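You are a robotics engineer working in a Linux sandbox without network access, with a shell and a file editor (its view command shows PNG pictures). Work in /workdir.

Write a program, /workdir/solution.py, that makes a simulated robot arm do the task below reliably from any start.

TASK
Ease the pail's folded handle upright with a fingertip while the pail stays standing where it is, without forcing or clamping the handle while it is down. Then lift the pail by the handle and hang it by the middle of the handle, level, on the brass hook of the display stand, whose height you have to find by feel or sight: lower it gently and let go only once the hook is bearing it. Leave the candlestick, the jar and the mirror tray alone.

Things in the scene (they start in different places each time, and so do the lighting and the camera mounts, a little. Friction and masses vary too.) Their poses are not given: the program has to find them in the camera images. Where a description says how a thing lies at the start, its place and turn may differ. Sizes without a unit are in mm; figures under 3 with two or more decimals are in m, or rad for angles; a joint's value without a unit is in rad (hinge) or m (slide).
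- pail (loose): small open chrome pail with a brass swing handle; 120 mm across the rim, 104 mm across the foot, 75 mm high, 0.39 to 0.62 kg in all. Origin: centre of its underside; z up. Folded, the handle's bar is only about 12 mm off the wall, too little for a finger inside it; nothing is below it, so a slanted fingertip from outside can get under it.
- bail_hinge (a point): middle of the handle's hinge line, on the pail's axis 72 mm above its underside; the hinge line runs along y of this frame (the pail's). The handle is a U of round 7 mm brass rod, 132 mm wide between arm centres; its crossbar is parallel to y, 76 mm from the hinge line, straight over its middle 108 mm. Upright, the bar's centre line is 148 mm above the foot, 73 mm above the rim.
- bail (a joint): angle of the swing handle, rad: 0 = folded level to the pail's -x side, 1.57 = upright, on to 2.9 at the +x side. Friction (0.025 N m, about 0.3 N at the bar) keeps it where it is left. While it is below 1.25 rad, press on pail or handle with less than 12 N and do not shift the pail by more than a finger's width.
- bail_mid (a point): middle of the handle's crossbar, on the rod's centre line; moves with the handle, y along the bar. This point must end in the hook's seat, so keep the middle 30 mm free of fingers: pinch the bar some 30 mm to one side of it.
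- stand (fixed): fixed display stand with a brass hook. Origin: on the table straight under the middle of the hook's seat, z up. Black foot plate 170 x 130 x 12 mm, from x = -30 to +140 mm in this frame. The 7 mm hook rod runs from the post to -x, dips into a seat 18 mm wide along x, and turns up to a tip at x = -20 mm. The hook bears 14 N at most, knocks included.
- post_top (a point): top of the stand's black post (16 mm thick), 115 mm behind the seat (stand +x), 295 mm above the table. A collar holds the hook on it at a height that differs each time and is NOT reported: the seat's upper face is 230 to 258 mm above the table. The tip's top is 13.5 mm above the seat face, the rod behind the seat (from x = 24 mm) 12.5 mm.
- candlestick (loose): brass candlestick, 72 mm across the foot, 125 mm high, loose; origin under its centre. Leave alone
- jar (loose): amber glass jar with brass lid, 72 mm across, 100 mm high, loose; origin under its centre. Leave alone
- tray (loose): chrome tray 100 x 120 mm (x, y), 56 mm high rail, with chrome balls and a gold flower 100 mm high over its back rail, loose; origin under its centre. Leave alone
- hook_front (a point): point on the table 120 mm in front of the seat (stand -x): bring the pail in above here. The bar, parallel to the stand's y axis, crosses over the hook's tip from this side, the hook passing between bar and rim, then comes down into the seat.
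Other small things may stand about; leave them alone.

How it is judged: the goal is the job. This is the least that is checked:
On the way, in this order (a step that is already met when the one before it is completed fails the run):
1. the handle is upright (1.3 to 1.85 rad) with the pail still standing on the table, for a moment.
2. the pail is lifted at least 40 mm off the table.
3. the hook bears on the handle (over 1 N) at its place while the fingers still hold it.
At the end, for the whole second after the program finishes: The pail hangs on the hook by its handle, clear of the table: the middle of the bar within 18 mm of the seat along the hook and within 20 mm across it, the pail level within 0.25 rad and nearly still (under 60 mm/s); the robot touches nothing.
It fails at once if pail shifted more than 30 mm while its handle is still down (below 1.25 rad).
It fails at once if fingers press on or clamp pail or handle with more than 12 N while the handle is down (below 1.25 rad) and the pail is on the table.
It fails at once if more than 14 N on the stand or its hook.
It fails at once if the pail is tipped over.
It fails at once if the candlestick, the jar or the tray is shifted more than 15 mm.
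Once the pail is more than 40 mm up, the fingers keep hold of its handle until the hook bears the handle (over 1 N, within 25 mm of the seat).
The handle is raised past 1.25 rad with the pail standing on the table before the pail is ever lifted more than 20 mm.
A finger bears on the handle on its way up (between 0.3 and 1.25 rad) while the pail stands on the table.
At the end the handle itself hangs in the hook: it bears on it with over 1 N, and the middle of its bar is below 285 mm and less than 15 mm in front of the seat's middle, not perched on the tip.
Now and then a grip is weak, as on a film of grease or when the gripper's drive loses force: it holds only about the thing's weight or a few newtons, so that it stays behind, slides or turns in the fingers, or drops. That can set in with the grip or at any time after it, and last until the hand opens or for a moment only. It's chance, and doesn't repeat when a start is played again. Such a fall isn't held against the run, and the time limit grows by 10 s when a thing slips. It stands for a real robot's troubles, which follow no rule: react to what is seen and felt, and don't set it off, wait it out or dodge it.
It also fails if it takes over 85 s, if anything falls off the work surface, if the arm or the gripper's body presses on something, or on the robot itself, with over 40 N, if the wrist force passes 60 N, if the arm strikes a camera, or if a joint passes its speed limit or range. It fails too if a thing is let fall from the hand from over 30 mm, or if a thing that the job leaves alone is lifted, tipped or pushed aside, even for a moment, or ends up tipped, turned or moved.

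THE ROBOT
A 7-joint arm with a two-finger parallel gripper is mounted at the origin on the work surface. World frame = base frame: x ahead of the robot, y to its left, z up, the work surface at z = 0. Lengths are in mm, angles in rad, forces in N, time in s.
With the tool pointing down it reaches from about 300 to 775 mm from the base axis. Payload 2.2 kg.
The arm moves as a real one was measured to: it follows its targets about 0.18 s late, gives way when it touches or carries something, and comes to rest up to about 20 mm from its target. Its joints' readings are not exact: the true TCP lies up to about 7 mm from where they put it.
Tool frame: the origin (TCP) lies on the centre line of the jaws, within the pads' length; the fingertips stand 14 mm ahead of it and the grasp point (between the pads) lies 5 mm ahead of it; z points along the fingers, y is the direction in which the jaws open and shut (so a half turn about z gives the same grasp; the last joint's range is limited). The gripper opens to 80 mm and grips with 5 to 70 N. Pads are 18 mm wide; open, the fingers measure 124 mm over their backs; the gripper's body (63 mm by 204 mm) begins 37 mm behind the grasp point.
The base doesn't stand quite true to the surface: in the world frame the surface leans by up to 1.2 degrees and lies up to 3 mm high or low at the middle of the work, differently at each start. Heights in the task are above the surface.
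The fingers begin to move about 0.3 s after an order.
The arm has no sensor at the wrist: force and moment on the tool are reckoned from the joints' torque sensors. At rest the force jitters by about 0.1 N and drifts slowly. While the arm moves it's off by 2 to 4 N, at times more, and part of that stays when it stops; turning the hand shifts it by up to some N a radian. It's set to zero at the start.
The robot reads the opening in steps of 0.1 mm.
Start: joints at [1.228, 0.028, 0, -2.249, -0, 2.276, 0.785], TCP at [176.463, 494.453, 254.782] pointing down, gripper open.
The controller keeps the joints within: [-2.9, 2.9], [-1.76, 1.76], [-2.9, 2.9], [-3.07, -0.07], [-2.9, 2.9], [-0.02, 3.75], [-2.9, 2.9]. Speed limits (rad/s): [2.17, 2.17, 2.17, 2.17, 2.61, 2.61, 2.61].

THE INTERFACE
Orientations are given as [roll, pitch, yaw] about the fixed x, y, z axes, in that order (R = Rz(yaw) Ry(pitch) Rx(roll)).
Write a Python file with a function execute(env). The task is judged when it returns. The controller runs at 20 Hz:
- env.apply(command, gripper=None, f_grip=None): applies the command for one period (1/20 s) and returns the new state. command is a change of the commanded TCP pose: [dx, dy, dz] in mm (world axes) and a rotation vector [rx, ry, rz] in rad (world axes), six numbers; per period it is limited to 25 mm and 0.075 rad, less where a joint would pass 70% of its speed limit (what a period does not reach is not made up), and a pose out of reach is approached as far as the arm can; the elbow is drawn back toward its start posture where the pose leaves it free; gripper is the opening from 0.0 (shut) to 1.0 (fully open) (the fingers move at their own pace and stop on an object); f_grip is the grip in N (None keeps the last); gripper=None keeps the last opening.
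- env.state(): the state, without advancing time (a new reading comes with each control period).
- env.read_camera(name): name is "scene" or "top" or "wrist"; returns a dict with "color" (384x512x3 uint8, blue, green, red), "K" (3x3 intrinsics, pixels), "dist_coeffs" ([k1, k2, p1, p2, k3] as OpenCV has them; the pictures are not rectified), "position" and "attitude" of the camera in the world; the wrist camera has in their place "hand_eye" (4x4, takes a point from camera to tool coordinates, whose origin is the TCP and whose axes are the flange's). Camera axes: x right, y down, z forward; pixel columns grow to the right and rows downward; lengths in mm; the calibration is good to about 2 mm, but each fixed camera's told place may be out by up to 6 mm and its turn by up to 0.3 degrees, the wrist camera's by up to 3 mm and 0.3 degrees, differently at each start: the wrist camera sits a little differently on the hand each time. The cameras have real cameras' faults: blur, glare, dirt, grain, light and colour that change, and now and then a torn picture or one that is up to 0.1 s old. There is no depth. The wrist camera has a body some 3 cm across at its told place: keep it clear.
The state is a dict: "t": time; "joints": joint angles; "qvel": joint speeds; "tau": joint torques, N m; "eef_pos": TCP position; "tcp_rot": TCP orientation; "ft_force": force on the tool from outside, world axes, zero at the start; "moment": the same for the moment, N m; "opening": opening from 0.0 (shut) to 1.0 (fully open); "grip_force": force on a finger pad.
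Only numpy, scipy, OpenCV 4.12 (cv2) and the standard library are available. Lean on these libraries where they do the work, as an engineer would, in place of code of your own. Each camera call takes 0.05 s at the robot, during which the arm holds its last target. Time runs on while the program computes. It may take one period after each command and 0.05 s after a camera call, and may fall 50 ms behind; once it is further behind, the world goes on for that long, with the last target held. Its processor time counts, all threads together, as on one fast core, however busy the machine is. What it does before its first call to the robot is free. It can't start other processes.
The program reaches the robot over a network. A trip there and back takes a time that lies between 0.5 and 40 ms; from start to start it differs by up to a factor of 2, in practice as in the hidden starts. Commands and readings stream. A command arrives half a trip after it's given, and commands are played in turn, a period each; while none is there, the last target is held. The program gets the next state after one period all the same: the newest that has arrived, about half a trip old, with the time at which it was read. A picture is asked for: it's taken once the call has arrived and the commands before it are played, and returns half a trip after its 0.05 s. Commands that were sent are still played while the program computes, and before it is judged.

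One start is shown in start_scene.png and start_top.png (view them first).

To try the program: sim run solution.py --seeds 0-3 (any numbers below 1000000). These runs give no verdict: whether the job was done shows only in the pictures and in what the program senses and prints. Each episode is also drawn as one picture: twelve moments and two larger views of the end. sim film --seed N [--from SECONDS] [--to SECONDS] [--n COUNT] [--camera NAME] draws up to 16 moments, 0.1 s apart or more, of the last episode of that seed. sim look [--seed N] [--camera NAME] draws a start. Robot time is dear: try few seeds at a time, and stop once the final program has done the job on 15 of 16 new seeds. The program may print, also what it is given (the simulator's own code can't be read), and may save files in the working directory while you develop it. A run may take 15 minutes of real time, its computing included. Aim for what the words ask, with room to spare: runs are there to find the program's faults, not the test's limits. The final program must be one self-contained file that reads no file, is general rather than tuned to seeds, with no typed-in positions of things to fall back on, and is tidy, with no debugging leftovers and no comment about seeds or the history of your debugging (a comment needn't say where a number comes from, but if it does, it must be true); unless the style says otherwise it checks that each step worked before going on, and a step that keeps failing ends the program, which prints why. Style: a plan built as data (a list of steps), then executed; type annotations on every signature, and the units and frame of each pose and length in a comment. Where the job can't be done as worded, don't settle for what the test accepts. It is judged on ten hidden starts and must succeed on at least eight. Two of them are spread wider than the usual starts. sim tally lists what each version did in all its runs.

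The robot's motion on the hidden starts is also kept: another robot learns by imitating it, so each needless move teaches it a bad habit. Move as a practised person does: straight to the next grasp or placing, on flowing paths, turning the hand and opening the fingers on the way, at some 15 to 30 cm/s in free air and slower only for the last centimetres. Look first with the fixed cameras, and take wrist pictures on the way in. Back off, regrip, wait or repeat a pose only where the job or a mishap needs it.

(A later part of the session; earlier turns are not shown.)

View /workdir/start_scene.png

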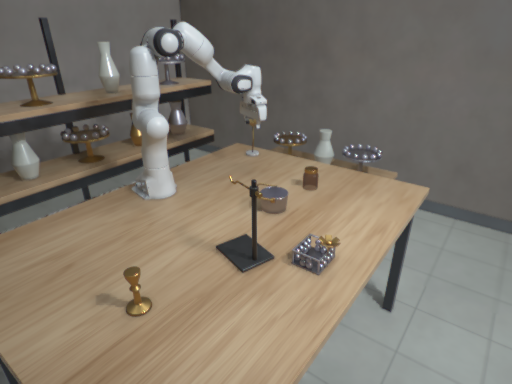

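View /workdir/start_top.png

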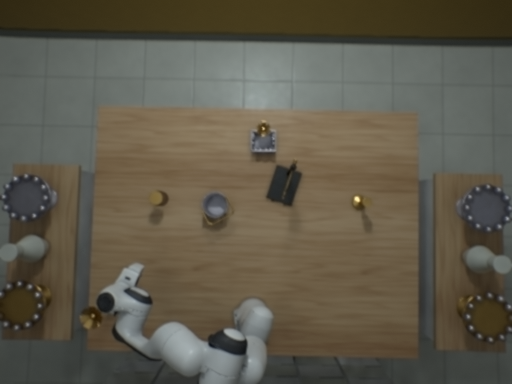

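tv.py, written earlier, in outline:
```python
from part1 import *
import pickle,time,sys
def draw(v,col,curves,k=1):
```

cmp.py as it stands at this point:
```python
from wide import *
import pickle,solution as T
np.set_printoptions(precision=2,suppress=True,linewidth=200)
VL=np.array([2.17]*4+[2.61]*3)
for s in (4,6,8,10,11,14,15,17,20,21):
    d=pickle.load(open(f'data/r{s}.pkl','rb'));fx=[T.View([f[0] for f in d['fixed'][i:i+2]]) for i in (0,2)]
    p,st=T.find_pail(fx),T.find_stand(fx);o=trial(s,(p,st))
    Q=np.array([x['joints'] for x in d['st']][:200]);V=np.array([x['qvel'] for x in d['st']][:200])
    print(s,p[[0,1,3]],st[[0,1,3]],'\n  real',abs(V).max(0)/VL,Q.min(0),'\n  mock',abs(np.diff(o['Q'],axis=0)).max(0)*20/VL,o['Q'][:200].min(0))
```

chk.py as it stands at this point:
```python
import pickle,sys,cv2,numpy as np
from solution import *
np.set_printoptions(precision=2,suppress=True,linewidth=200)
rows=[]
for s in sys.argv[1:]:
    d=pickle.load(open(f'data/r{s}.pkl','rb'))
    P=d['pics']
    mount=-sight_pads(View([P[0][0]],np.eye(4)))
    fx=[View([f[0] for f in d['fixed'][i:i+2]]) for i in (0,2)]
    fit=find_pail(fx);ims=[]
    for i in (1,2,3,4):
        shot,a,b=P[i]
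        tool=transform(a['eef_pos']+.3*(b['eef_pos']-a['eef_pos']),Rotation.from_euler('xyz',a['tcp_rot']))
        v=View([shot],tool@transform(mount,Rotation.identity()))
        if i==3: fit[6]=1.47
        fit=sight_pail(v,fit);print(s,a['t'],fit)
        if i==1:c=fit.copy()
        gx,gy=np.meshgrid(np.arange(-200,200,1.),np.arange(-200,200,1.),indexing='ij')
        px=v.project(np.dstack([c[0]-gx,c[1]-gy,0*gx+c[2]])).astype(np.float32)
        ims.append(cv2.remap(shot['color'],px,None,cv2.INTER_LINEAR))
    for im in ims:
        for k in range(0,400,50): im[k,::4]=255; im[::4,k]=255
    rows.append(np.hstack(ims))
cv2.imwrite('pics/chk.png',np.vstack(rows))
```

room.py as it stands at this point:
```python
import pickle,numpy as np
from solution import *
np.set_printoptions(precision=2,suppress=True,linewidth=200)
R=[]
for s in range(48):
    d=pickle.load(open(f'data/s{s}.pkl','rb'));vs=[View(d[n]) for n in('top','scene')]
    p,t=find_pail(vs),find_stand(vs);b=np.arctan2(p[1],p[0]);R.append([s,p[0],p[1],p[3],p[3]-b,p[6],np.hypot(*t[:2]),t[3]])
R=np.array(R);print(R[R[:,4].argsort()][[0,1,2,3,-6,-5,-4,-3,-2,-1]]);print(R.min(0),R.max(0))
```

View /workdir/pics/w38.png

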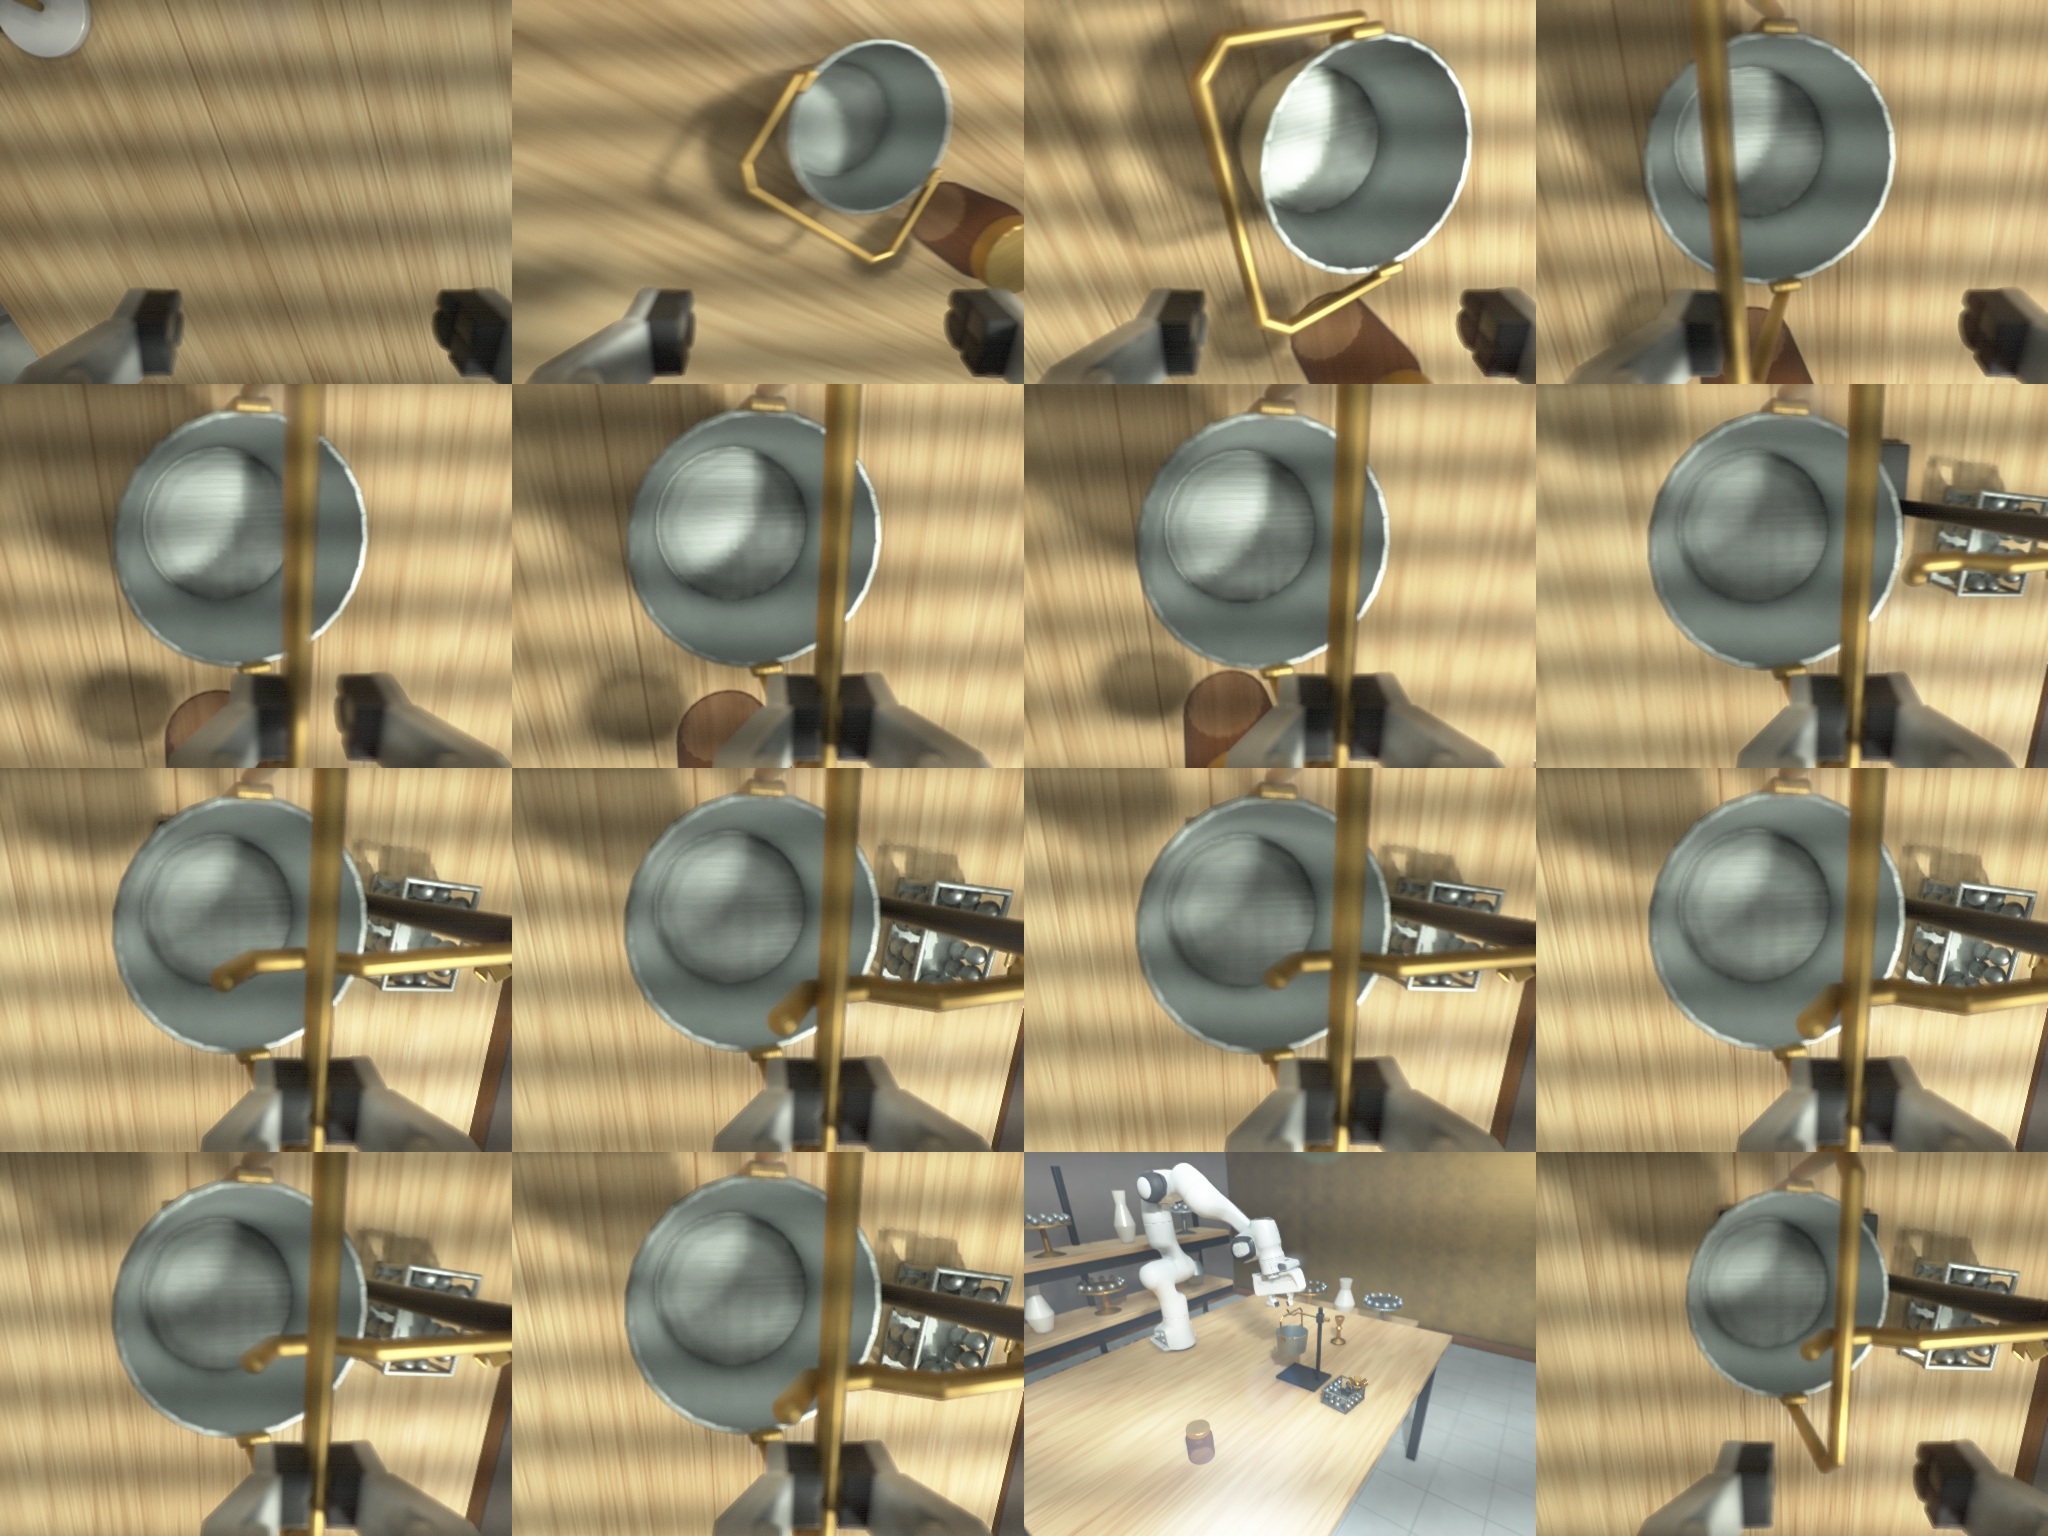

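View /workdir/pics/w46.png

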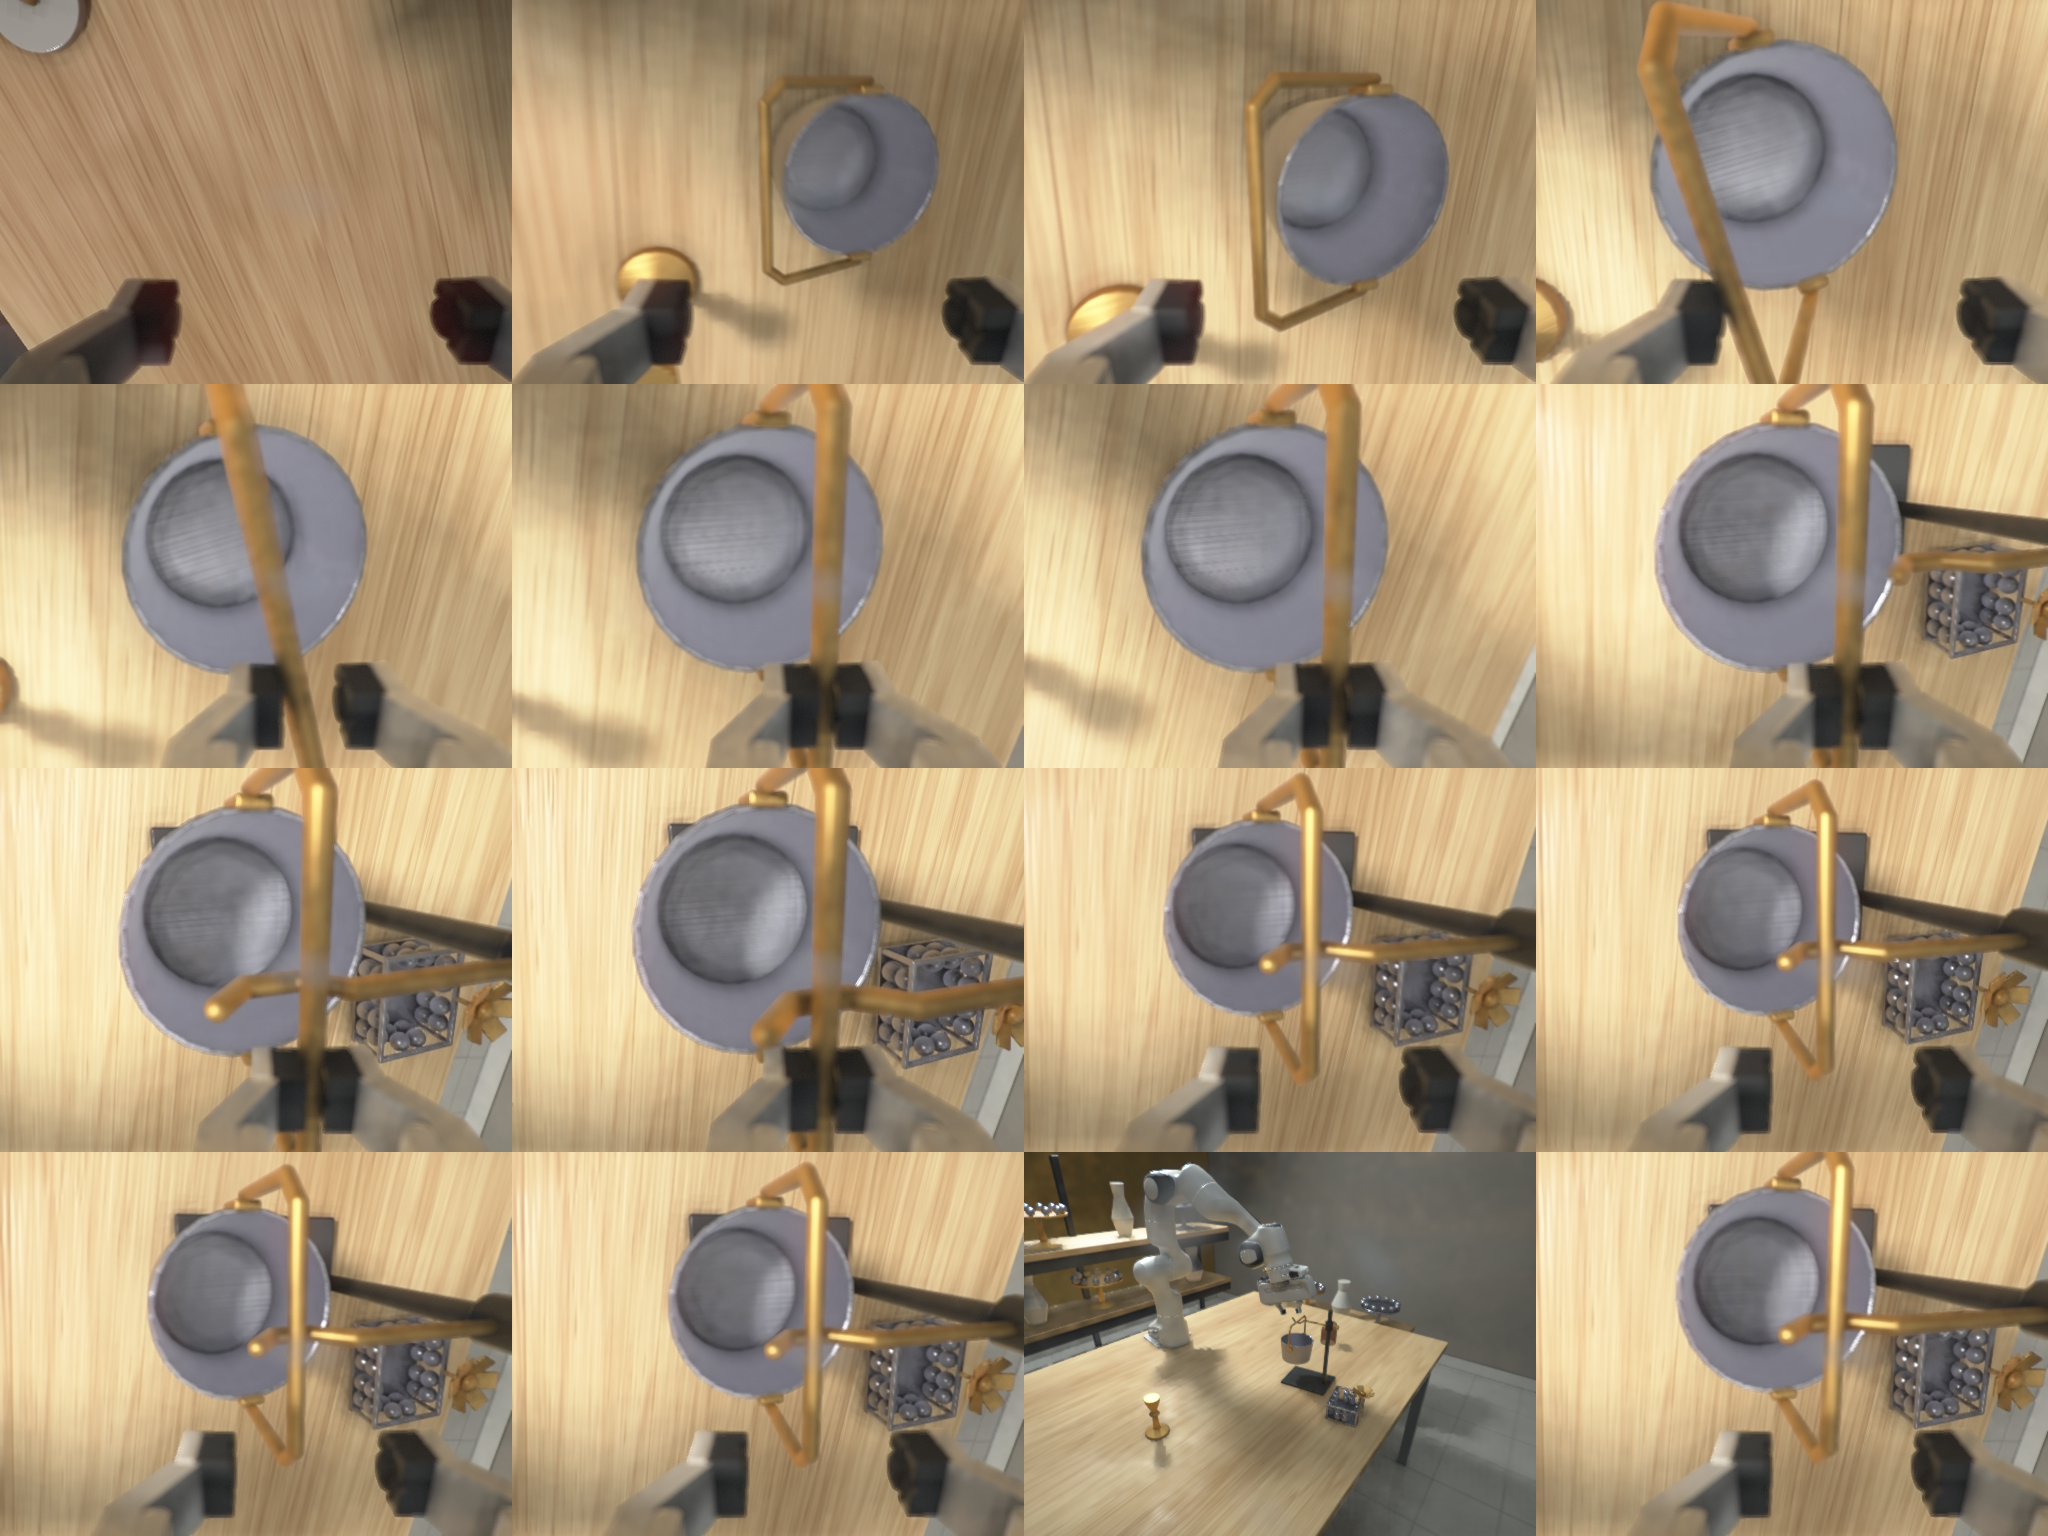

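```bash
cd /workdir && cat > hk.py <<'E'
import pickle,sys,glob,numpy as np,cv2
exec(open('part1.py').read())
from tv import draw
np.set_printoptions(precision=1,suppress=True,linewidth=200,floatmode='fixed')
IDX={38:(7,8,9),46:(7,8,9)};rows=[];E=[]
for s in [3]+list(range(4,22))+[34,38,44,45,46]:
    d=pickle.load(open(f'data/r{s}.pkl','rb'));P=d['pics']
    mount=-sight_pads(View([P[0][0]],np.eye(4)))
    st=find_stand([View([f[0] for f in d['fixed'][i:i+2]]) for i in (0,2)]);out=[];r=[];s0=seat_middle(st)
    for shot,a,b in ([P[i] for i in IDX[s]] if s in IDX else P[-8:-5]):
        tool=transform(a['eef_pos']+.3*(b['eef_pos']-a['eef_pos']),Rotation.from_euler('xyz',a['tcp_rot']))
        v=View([shot],tool@transform(mount,Rotation.identity()));st=sight_stand(v,st);out.append(seat_middle(st))
        r.append(draw(v,shot['color'],hook_model(st)+post_model(st,120),1.3))
    bar=sight_hanging(v,tool[:3,:3]@[30,0,5]+tool[:3,3],st[YAW]);z=bar_middle(bar)[2]-3.5
    ref=np.r_[out[-1][:2],z];print(s,s0-ref,*[o-ref for o in out]);E.append([o-ref for o in out])
    if s in(38,18,12):rows.append(np.hstack(r))
E=np.array(E);print('rms',np.sqrt((E**2).mean(0)).ravel(),'max',abs(E).max(0).ravel())
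cv2.imwrite('pics/chk.png',np.vstack(rows))
E
OMP_NUM_THREADS=1 python3 hk.py
```

View /workdir/pics/chk.png

```text
3 [ 7.8 -8.2  5.1] [ 2.7 -2.1 -1.1] [ 0.3 -0.7  2.8] [0.0 0.0 3.2]
4 [-10.2   7.3  -3.1] [ 7.3 -3.4 -2.5] [-0.1 -0.6 -0.3] [0.0 0.0 0.9]
5 [0.3 0.8 1.9] [-0.1 -0.2  3.1] [-0.2 -0.5  2.3] [0.0 0.0 2.3]
6 [-8.9  9.0 -4.6] [ 5.3 -2.1 -2.8] [-0.5  0.2  0.3] [ 0.0  0.0 -0.4]
7 [ 2.9 -2.4  5.3] [ 3.7  0.1 -1.2] [ 0.3 -0.8  0.2] [0.0 0.0 2.0]
8 [ 6.5 -5.8 -2.7] [ 4.4 -2.2 -1.3] [ 0.3 -0.7  0.4] [0.0 0.0 1.1]
9 [-1.3  3.9  0.4] [1.7 1.7 0.5] [-0.8 -0.7 -1.8] [ 0.0  0.0 -0.3]
10 [0.0 3.0 1.6] [ 3.5 -0.6 -0.4] [-0.2 -0.5  2.2] [0.0 0.0 1.9]
11 [-3.5 -7.1  1.7] [-0.1 -0.7  5.0] [-0.2  0.5  5.2] [0.0 0.0 3.1]
12 [ 6.8  0.7 -2.4] [ 2.0 -2.3 -0.3] [-0.2 -0.6  2.9] [0.0 0.0 2.9]
13 [ 1.1  3.1 -1.8] [ 2.7 -1.5 -0.1] [ 0.1 -0.6  1.2] [0.0 0.0 1.6]
14 [-4.3  7.5 -1.0] [ 2.4 -1.1  0.8] [-0.1 -0.4  2.7] [0.0 0.0 2.5]
15 [-1.0  7.6 -3.0] [ 0.9 -1.0  2.4] [-0.1 -0.3  3.8] [0.0 0.0 2.8]
16 [-1.0  3.4 -6.4] [ 6.7 -0.6 -5.4] [-0.2 -0.7 -0.5] [0.0 0.0 0.4]
17 [-5.9 10.8 -2.0] [ 1.4 -0.7  3.1] [-0.0  0.0  5.2] [0.0 0.0 3.5]
18 [ 6.0  5.9 -0.7] [ 2.4  0.3 -1.1] [-0.8 -0.6 -2.0] [ 0.0  0.0 -1.1]
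19 [-0.7  9.5 -3.3] [ 3.7 -1.7 -1.8] [-0.2 -0.3  1.2] [0.0 0.0 1.0]
20 [ 1.2 -1.6 -1.4] [ 5.0  0.0 -3.1] [ 0.2 -1.0 -1.3] [0.0 0.0 0.8]
21 [-4.3 14.0 -1.1] [ 3.0 -1.0  1.3] [0.2 0.1 1.2] [0.0 0.0 0.7]
34 [-5.3  4.3 -1.2] [ 1.9 -0.8  2.3] [ 0.0 -0.5  4.4] [0.0 0.0 3.5]
38 [ 7.0 -5.9 -0.8] [ 5.5 -3.9  3.2] [ 0.2 -0.2 13.2] [0.0 0.0 9.5]
44 [ 6.6 -8.8  7.8] [ 0.8 -0.7  5.6] [ 0.7 -0.4  4.3] [0.0 0.0 3.9]
45 [-5.5  1.9 -0.7] [ 4.3 -0.9 -1.5] [-0.4 -0.4  0.2] [0.0 0.0 0.4]
46 [ 3.9 -6.5  3.2] [ 2.8 -0.9 -0.7] [-0.3 -0.9  2.1] [0.0 0.0 2.6]
rms [3.6 1.6 2.6 0.4 0.6 3.7 0.0 0.0 2.9] max [ 7.3  3.9  5.6  0.8  1.0 13.2  0.0  0.0  9.5]
```

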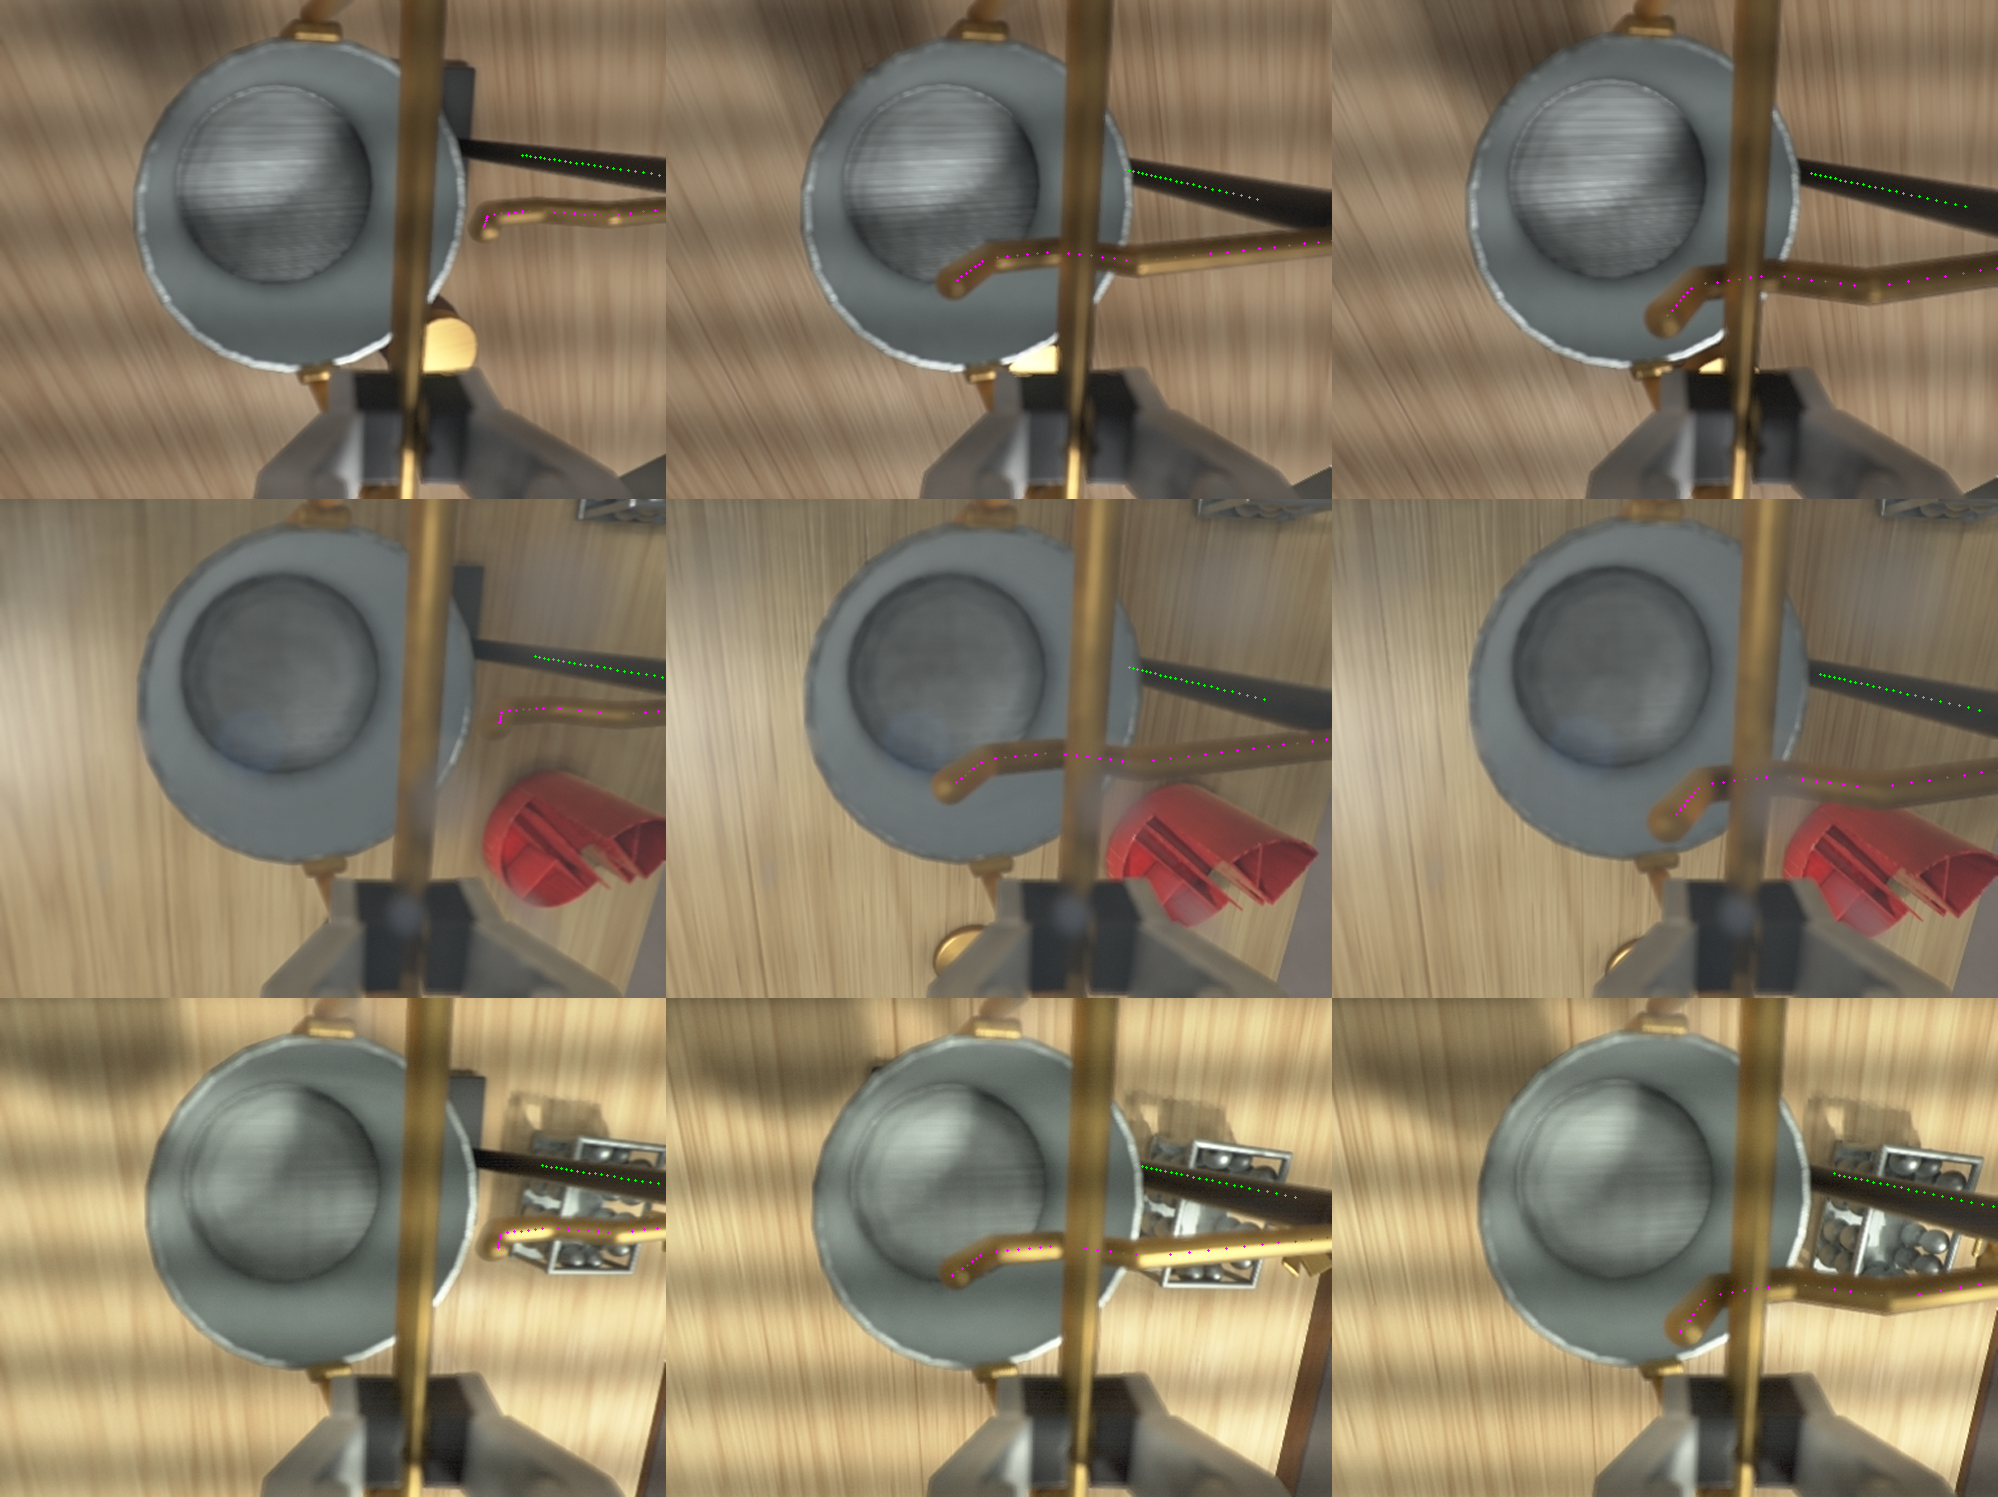

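```bash
cd /workdir && cat > hk2.py <<'E'
import pickle,sys,glob,numpy as np,cv2
exec(open('part1.py').read())
np.set_printoptions(precision=1,suppress=True,linewidth=200,floatmode='fixed')
IDX={38:(7,8,9),46:(7,8,9)};D=[]
for s in [3]+list(range(4,22))+[34,38,44,45,46]:
    d=pickle.load(open(f'data/r{s}.pkl','rb'));P=d['pics']
    mount=-sight_pads(View([P[0][0]],np.eye(4)))
    st0=st=find_stand([View([f[0] for f in d['fixed'][i:i+2]]) for i in (0,2)]);V=[]
    for shot,a,b in ([P[i] for i in IDX[s]] if s in IDX else P[-8:-5]):
        tool=transform(a['eef_pos']+.3*(b['eef_pos']-a['eef_pos']),Rotation.from_euler('xyz',a['tcp_rot']))
        v=View([shot],tool@transform(mount,Rotation.identity()));V.append(v)
        v.maps['dark']=-cv2.log(cv2.GaussianBlur(shot['color'].astype(np.float32).mean(2),(0,0),1.5)+8)
    bar=sight_hanging(v,tool[:3,:3]@[30,0,5]+tool[:3,3],st[YAW]);z=bar_middle(bar)[2]-3.5
    st=st0
    for v in V:
        st=search([v],hook_model,st,{X:np.arange(-18,19,3.),Y:np.arange(-22,23,1.5)});st[Z]+=z-seat_middle(st)[2];st=refine([v],hook_model,st,(5,5,.01,.03,1e-4,1e-4,.01),(16,8,4,3))
    D.append((s,st0,V,seat_middle(st),st[YAW]))
CONTRAST['dark']=.5
def run(name,post,sz,lean=.006,yaw=.03):
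    E=[]
    for s,st,V,ref,y in D:
        e=[]
        for v in V:
            st=search([v],hook_model,st,{X:np.arange(-18,19,3.),Y:np.arange(-22,23,1.5)})
            st=refine([v],lambda f:hook_model(f)+([Curve(c.points,post,c.radius) for c in post_model(f,120)] if post else []),st,(5,5,sz,yaw,lean,lean,min(sz,1)),(16,8,4,3));e.append(np.r_[seat_middle(st)-ref,(st[YAW]-y)*100])
        E.append(e)
    E=np.array(E);print(f'{post!s:6} {sz} {lean} {yaw}','rms',*np.sqrt((E**2).mean(0)),'max',*abs(E).max(0),'mean z',E[:,:,2].mean(0))
for post in ('black','dark',None):
    for sz in (5,1.5,.7,.3):run('',post,sz)
E
OMP_NUM_THREADS=1 python3 hk2.py
```

```text
black  5 0.006 0.03 rms [3.1 1.1 2.6 1.5] [1.5 1.1 3.7 0.9] [1.5 1.2 2.9 1.1] max [6.9 3.0 5.6 3.9] [ 5.1  3.8 13.2  2.6] [5.3 4.0 9.6 3.7] mean z [0.2 2.1 2.1]
black  1.5 0.006 0.03 rms [3.4 1.4 2.8 1.8] [1.0 0.8 2.3 1.3] [1.2 1.0 2.4 1.1] max [7.2 3.3 7.0 4.8] [2.6 2.0 5.2 5.1] [3.6 2.4 6.3 4.0] mean z [-0.1  1.0  1.6]
black  0.7 0.006 0.03 rms [3.6 1.6 3.1 1.8] [1.0 0.9 2.5 1.5] [1.0 0.9 2.1 1.5] max [7.3 3.3 7.5 4.9] [2.1 2.4 6.3 5.6] [2.3 2.7 5.4 5.7] mean z [-0.3  0.3  0.8]
black  0.3 0.006 0.03 rms [3.7 1.6 3.2 1.9] [1.1 1.2 3.0 1.5] [1.3 1.3 2.8 1.6] max [7.4 3.3 7.7 5.0] [2.3 2.9 7.3 5.7] [3.0 3.6 7.0 6.1] mean z [-0.3 -0.2 -0.1]
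dark   5 0.006 0.03 rms [3.0 1.1 2.5 1.5] [1.1 0.8 2.8 0.7] [1.1 1.0 2.3 0.8] max [6.6 2.7 6.2 3.8] [2.5 2.2 6.5 2.1] [2.6 2.1 5.0 2.1] mean z [0.2 1.6 1.7]
dark   1.5 0.006 0.03 rms [3.4 1.4 2.8 1.7] [0.9 0.8 2.2 0.8] [1.0 0.9 2.1 0.8] max [7.1 3.2 7.2 4.6] [1.8 2.0 5.2 2.3] [2.1 2.1 4.2 2.1] mean z [-0.1  0.9  1.3]
dark   0.7 0.006 0.03 rms [3.6 1.6 3.1 1.8] [0.9 0.9 2.4 1.0] [1.0 0.9 2.1 0.9] max [7.3 3.3 7.5 4.8] [1.9 2.4 6.3 2.5] [2.2 2.7 5.3 2.3] mean z [-0.3  0.3  0.7]
dark   0.3 0.006 0.03 rms [3.7 1.6 3.2 1.8] [1.0 1.2 3.0 1.1] [1.3 1.3 2.8 1.1] max [7.3 3.4 7.7 4.8] [2.3 2.9 7.4 2.8] [3.1 3.6 7.0 2.7] mean z [-0.3 -0.2 -0.1]
None   5 0.006 0.03 rms [4.0 1.5 3.4 1.1] [1.3 0.8 2.8 0.6] [1.1 0.9 2.2 0.6] max [9.0 3.7 8.5 2.6] [2.6 1.7 6.8 1.2] [3.4 2.6 6.3 2.1] mean z [-0.6  1.3  1.4]
None   1.5 0.006 0.03 rms [3.8 1.5 3.2 1.0] [1.1 1.0 2.8 0.5] [1.1 0.9 2.1 0.4] max [7.7 3.3 7.3 2.6] [2.5 2.4 6.3 1.0] [2.5 2.4 4.8 1.0] mean z [-0.4 -0.0  0.4]
None   0.7 0.006 0.03 rms [3.8 1.5 3.2 1.0] [1.2 1.2 3.1 0.5] [1.3 1.2 2.8 0.6] max [7.4 3.2 7.6 2.6] [2.8 2.8 7.3 1.2] [3.3 3.3 6.5 1.4] mean z [-0.4 -0.3 -0.1]
None   0.3 0.006 0.03 rms [3.8 1.5 3.2 1.0] [1.2 1.2 3.2 0.5] [1.5 1.3 3.2 0.6] max [7.3 3.2 7.7 2.6] [2.9 2.9 7.7 1.2] [3.6 3.7 7.5 1.7] mean z [-0.4 -0.3 -0.3]
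```

```bash
cd /workdir && cat > hd.py <<'E'
import pickle,numpy as np,cv2
exec(open('part1.py').read())
from tv import draw
TRUE={3:.19,4:-.14,5:-.40,7:-.26,8:.27,9:.14,12:-.2,13:-.25,14:.73,15:-.69,16:.13,17:.01,18:-.31,19:-.41,20:-.12,21:-.31,34:.08,38:-.04,44:.18,45:.39,46:.08}
if __name__=='__main__':
  T=[]
  for s in (38,7,12,16,14,8):
    d=pickle.load(open(f'data/s{s}.pkl','rb'));vs=[View(d[n]) for n in('top','scene')];p=find_pail(vs);col=[]
    for v,n in zip(vs,('top','scene')):
        c=v.project(rim_middle(p)).astype(int);sl=np.s_[c[1]-28:c[1]+28,c[0]-28:c[0]+28]
        im=np.mean([x['color'] for x in d[n]],0).astype(np.uint8)[sl];col.append(cv2.resize(im,(280,280),interpolation=cv2.INTER_CUBIC))
        m=v.maps['brass'][sl];m=np.clip((m-np.median(m))*700+128,0,255).astype(np.uint8);col.append(cv2.cvtColor(cv2.resize(m,(280,280),interpolation=cv2.INTER_CUBIC),cv2.COLOR_GRAY2BGR))
    T.append(np.vstack(col))
  cv2.imwrite('pics/chk.png',np.hstack(T))
E
python3 hd.py
```

View /workdir/pics/chk.png

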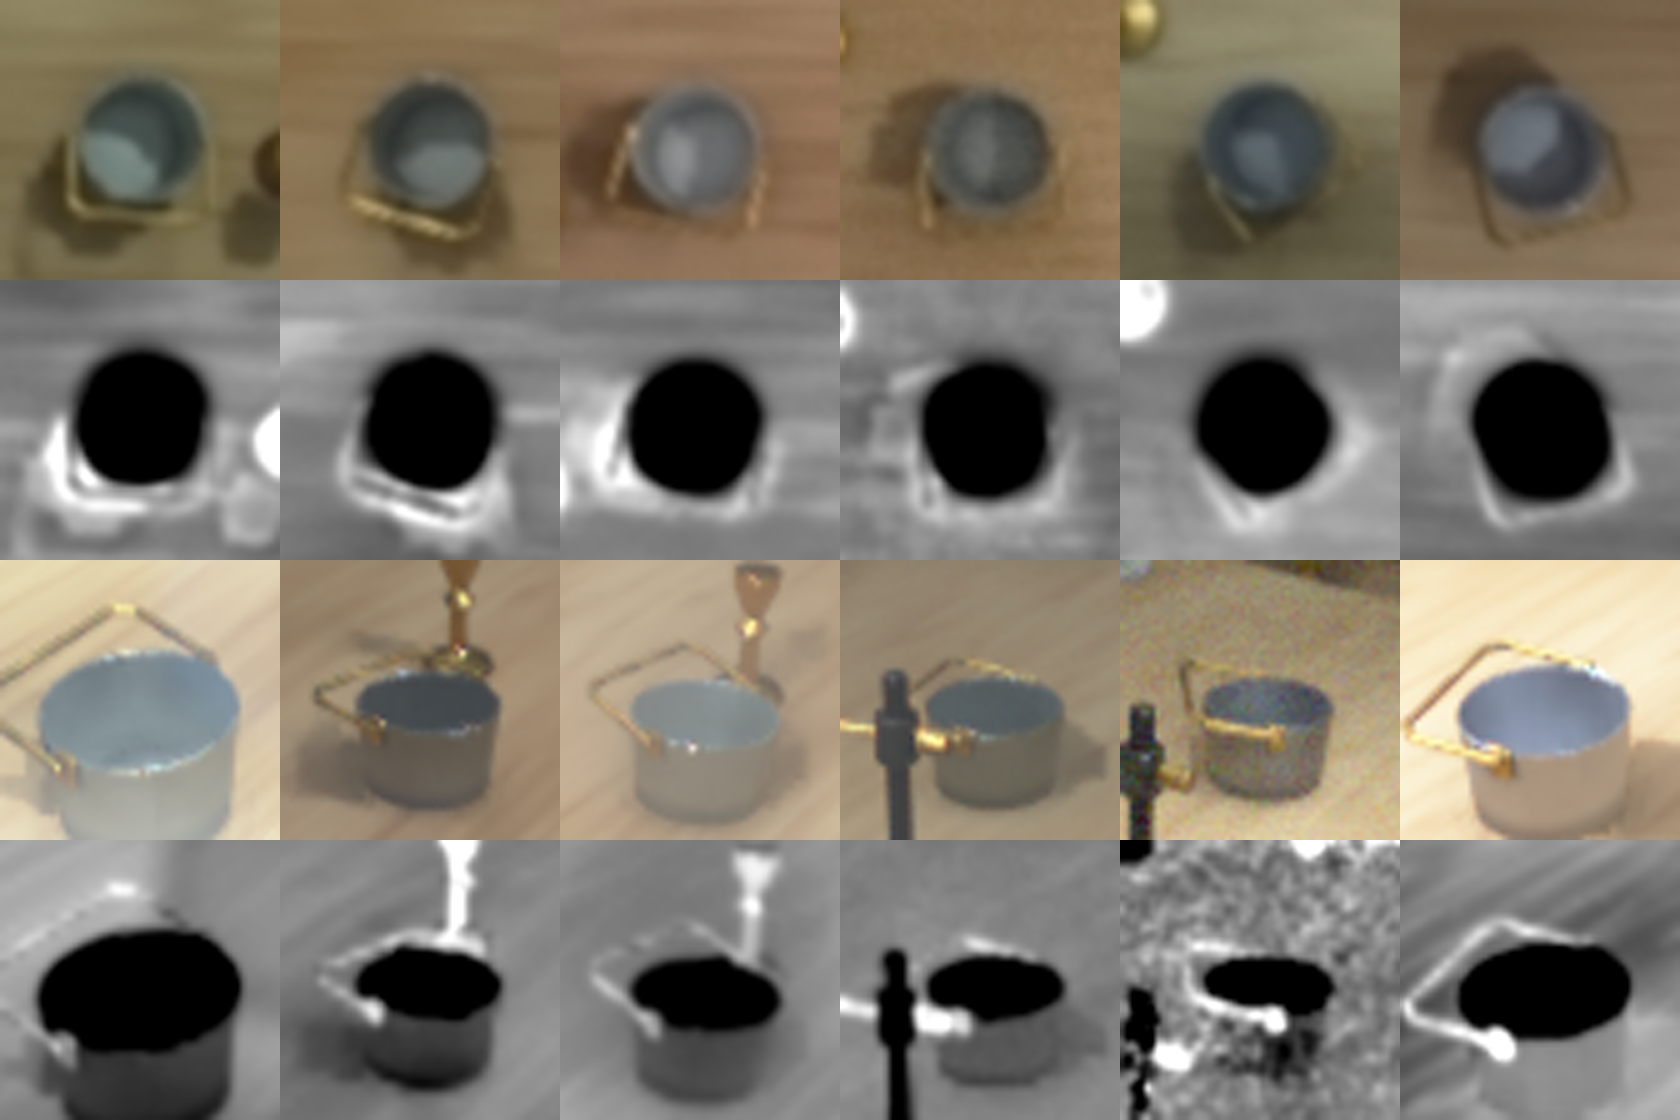

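```bash
cd /workdir && cat > hd2.py <<'E'
from hd import *
import time
np.set_printoptions(precision=2,suppress=True,linewidth=220)
D={}
for s in range(48):
    d=pickle.load(open(f'data/s{s}.pkl','rb'));vs=[View(d[n]) for n in('top','scene')]
    for v,n in zip(vs,('top','scene')):
        c=np.mean([x['color'] for x in d[n]],0,dtype=np.float32);b,g,r=cv2.split(cv2.log(cv2.GaussianBlur(c,(0,0),.8)+8));w=(g+r)/2
        v.maps['bright']=w;v.maps['dark']=-w
    D[s]=reconcile(vs,rim_model,find_rim(vs),1e-3)
base=None
for mats,c in ((('brass',),.1),(('brass','bright','dark'),.2),(('brass','bright','dark'),.1),(('brass','bright','dark'),.05),(('bright','dark'),.1)):
    CONTRAST['bright']=CONTRAST['dark']=c;Y_={};M=[];t=time.process_time()
    model=lambda f:[Curve(k.points,m,k.radius) for k in handle_model(f) for m in mats]
    for s,(vs,fit) in D.items():
        f=search(vs,model,fit,{YAW:np.arange(-np.pi,np.pi,.09),INNER:np.arange(0,1.6,.1)})
        f=facing_away(refine(vs,lambda f:rim_model(f)+model(f),f,(3,3,1,.2,1e-3,1e-3,.2),(2.5,1.5)));Y_[s]=f[[YAW,INNER]]
    print(mats,c,'%.2f'%((time.process_time()-t)/48),np.array([Y_[s][0]-TRUE[s] for s in TRUE]),'max th',max(y[1] for y in Y_.values()).round(2))
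    base=base or Y_;print('   differs',{s:(base[s],Y_[s]) for s in Y_ if abs(base[s]-Y_[s]).max()>.15})
E
OMP_NUM_THREADS=1 python3 hd2.py | sed 's/array//g'
```

```text
('brass',) 0.1 0.03 [ 0.03 -0.00  0.01 -0.39  0.00 -0.04 -0.26 -0.04 -0.01  0.01 -0.17 -0.01 -0.03 -0.03 -0.06 -0.03 -0.03 -0.98 -0.01 -0.02 -0.02] max th 0.31
   differs {}
('brass', 'bright', 'dark') 0.2 0.07 [ 0.02 -0.01  0.84 -0.00  0.00 -0.04  0.05  1.53  0.00  0.01  1.60 -0.01 -0.01  0.03 -0.04 -0.02 -0.01  0.00 -0.01 -0.01 -0.01] max th 3.11
   differs {5: (([-0.39,  0.12]), ([0.44, 2.04])), 7: (([-0.65,  0.08]), ([-0.26,  0.06])), 12: (([-0.46,  0.17]), ([-0.15,  0.22])), 13: (([-0.29,  0.22]), ([1.28, 0.62])), 16: (([-0.04,  0.03]), ([1.73, 3.11])), 24: (([0.11, 0.11]), ([-0.05,  0.11])), 33: (([0.06, 0.08]), ([1.47, 0.11])), 38: (([-1.02,  0.31]), ([-0.04,  0.18]))}
('brass', 'bright', 'dark') 0.1 0.08 [ 0.01 -0.01  0.84 -0.01  0.01 -0.06  0.04 -0.03 -0.00  0.01  1.57 -0.01 -0.00  0.04 -0.01 -0.01 -0.00  0.00 -0.02 -0.01 -0.01] max th 3.12
   differs {5: (([-0.39,  0.12]), ([0.44, 2.04])), 7: (([-0.65,  0.08]), ([-0.27,  0.06])), 12: (([-0.46,  0.17]), ([-0.16,  0.21])), 16: (([-0.04,  0.03]), ([1.70, 3.12])), 24: (([0.11, 0.11]), ([-0.06,  0.10])), 38: (([-1.02,  0.31]), ([-0.04,  0.19]))}
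('brass', 'bright', 'dark') 0.05 0.08 [ 0.03 -0.01 -0.03  0.13  0.01 -0.06  0.04 -0.04 -0.00  0.01  1.58 -0.04 -0.01  0.04 -0.01 -0.01  0.00  0.01 -0.01 -0.02 -0.01] max th 3.12
   differs {7: (([-0.65,  0.08]), ([-0.13,  0.07])), 12: (([-0.46,  0.17]), ([-0.16,  0.21])), 16: (([-0.04,  0.03]), ([1.71, 3.12])), 24: (([0.11, 0.11]), ([-0.08,  0.11])), 38: (([-1.02,  0.31]), ([-0.03,  0.19])), 40: (([-0.47,  0.16]), ([1.26, 0.20]))}
('bright', 'dark') 0.1 0.05 [ 0.02 -0.02  1.71 -0.05  0.02  1.12  0.04  0.75  0.02  0.01 -0.91 -0.00 -0.02  0.06  0.00  0.12  0.00  0.00 -0.02 -0.01 -0.02] max th 2.68
   differs {0: (([-0.26,  0.08]), ([-1.23,  1.94])), 1: (([0.58, 0.11]), ([0.62, 1.21])), 4: (([-0.14,  0.27]), ([-0.16,  0.01])), 5: (([-0.39,  0.12]), ([1.31, 0.21])), 7: (([-0.65,  0.08]), ([-0.31, -0.01])), 9: (([0.10, 0.23]), ([1.26, 0.20])), 12: (([-0.46,  0.17]), ([-0.16,  0.21])), 13: (([-0.29,  0.22]), ([0.50, 2.04])), 16: (([-0.04,  0.03]), ([-0.78,  2.27])), 21: (([-0.34,  0.24]), ([-0.19,  0.52])), 22: (([-0.19,  0.07]), ([0.25, 0.50])), 24: (([0.11, 0.11]), ([-0.97,  2.68])), 25: (([-0.36,  0.08]), ([-0.31,  0.29])), 33: (([0.06, 0.08]), ([0.28, 0.96])), 38: (([-1.02,  0.31]), ([-0.04,  0.19])), 39: (([-0.58,  0.08]), ([0.58, 0.90])), 40: (([-0.47,  0.16]), ([-0.54,  1.07]))}
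```

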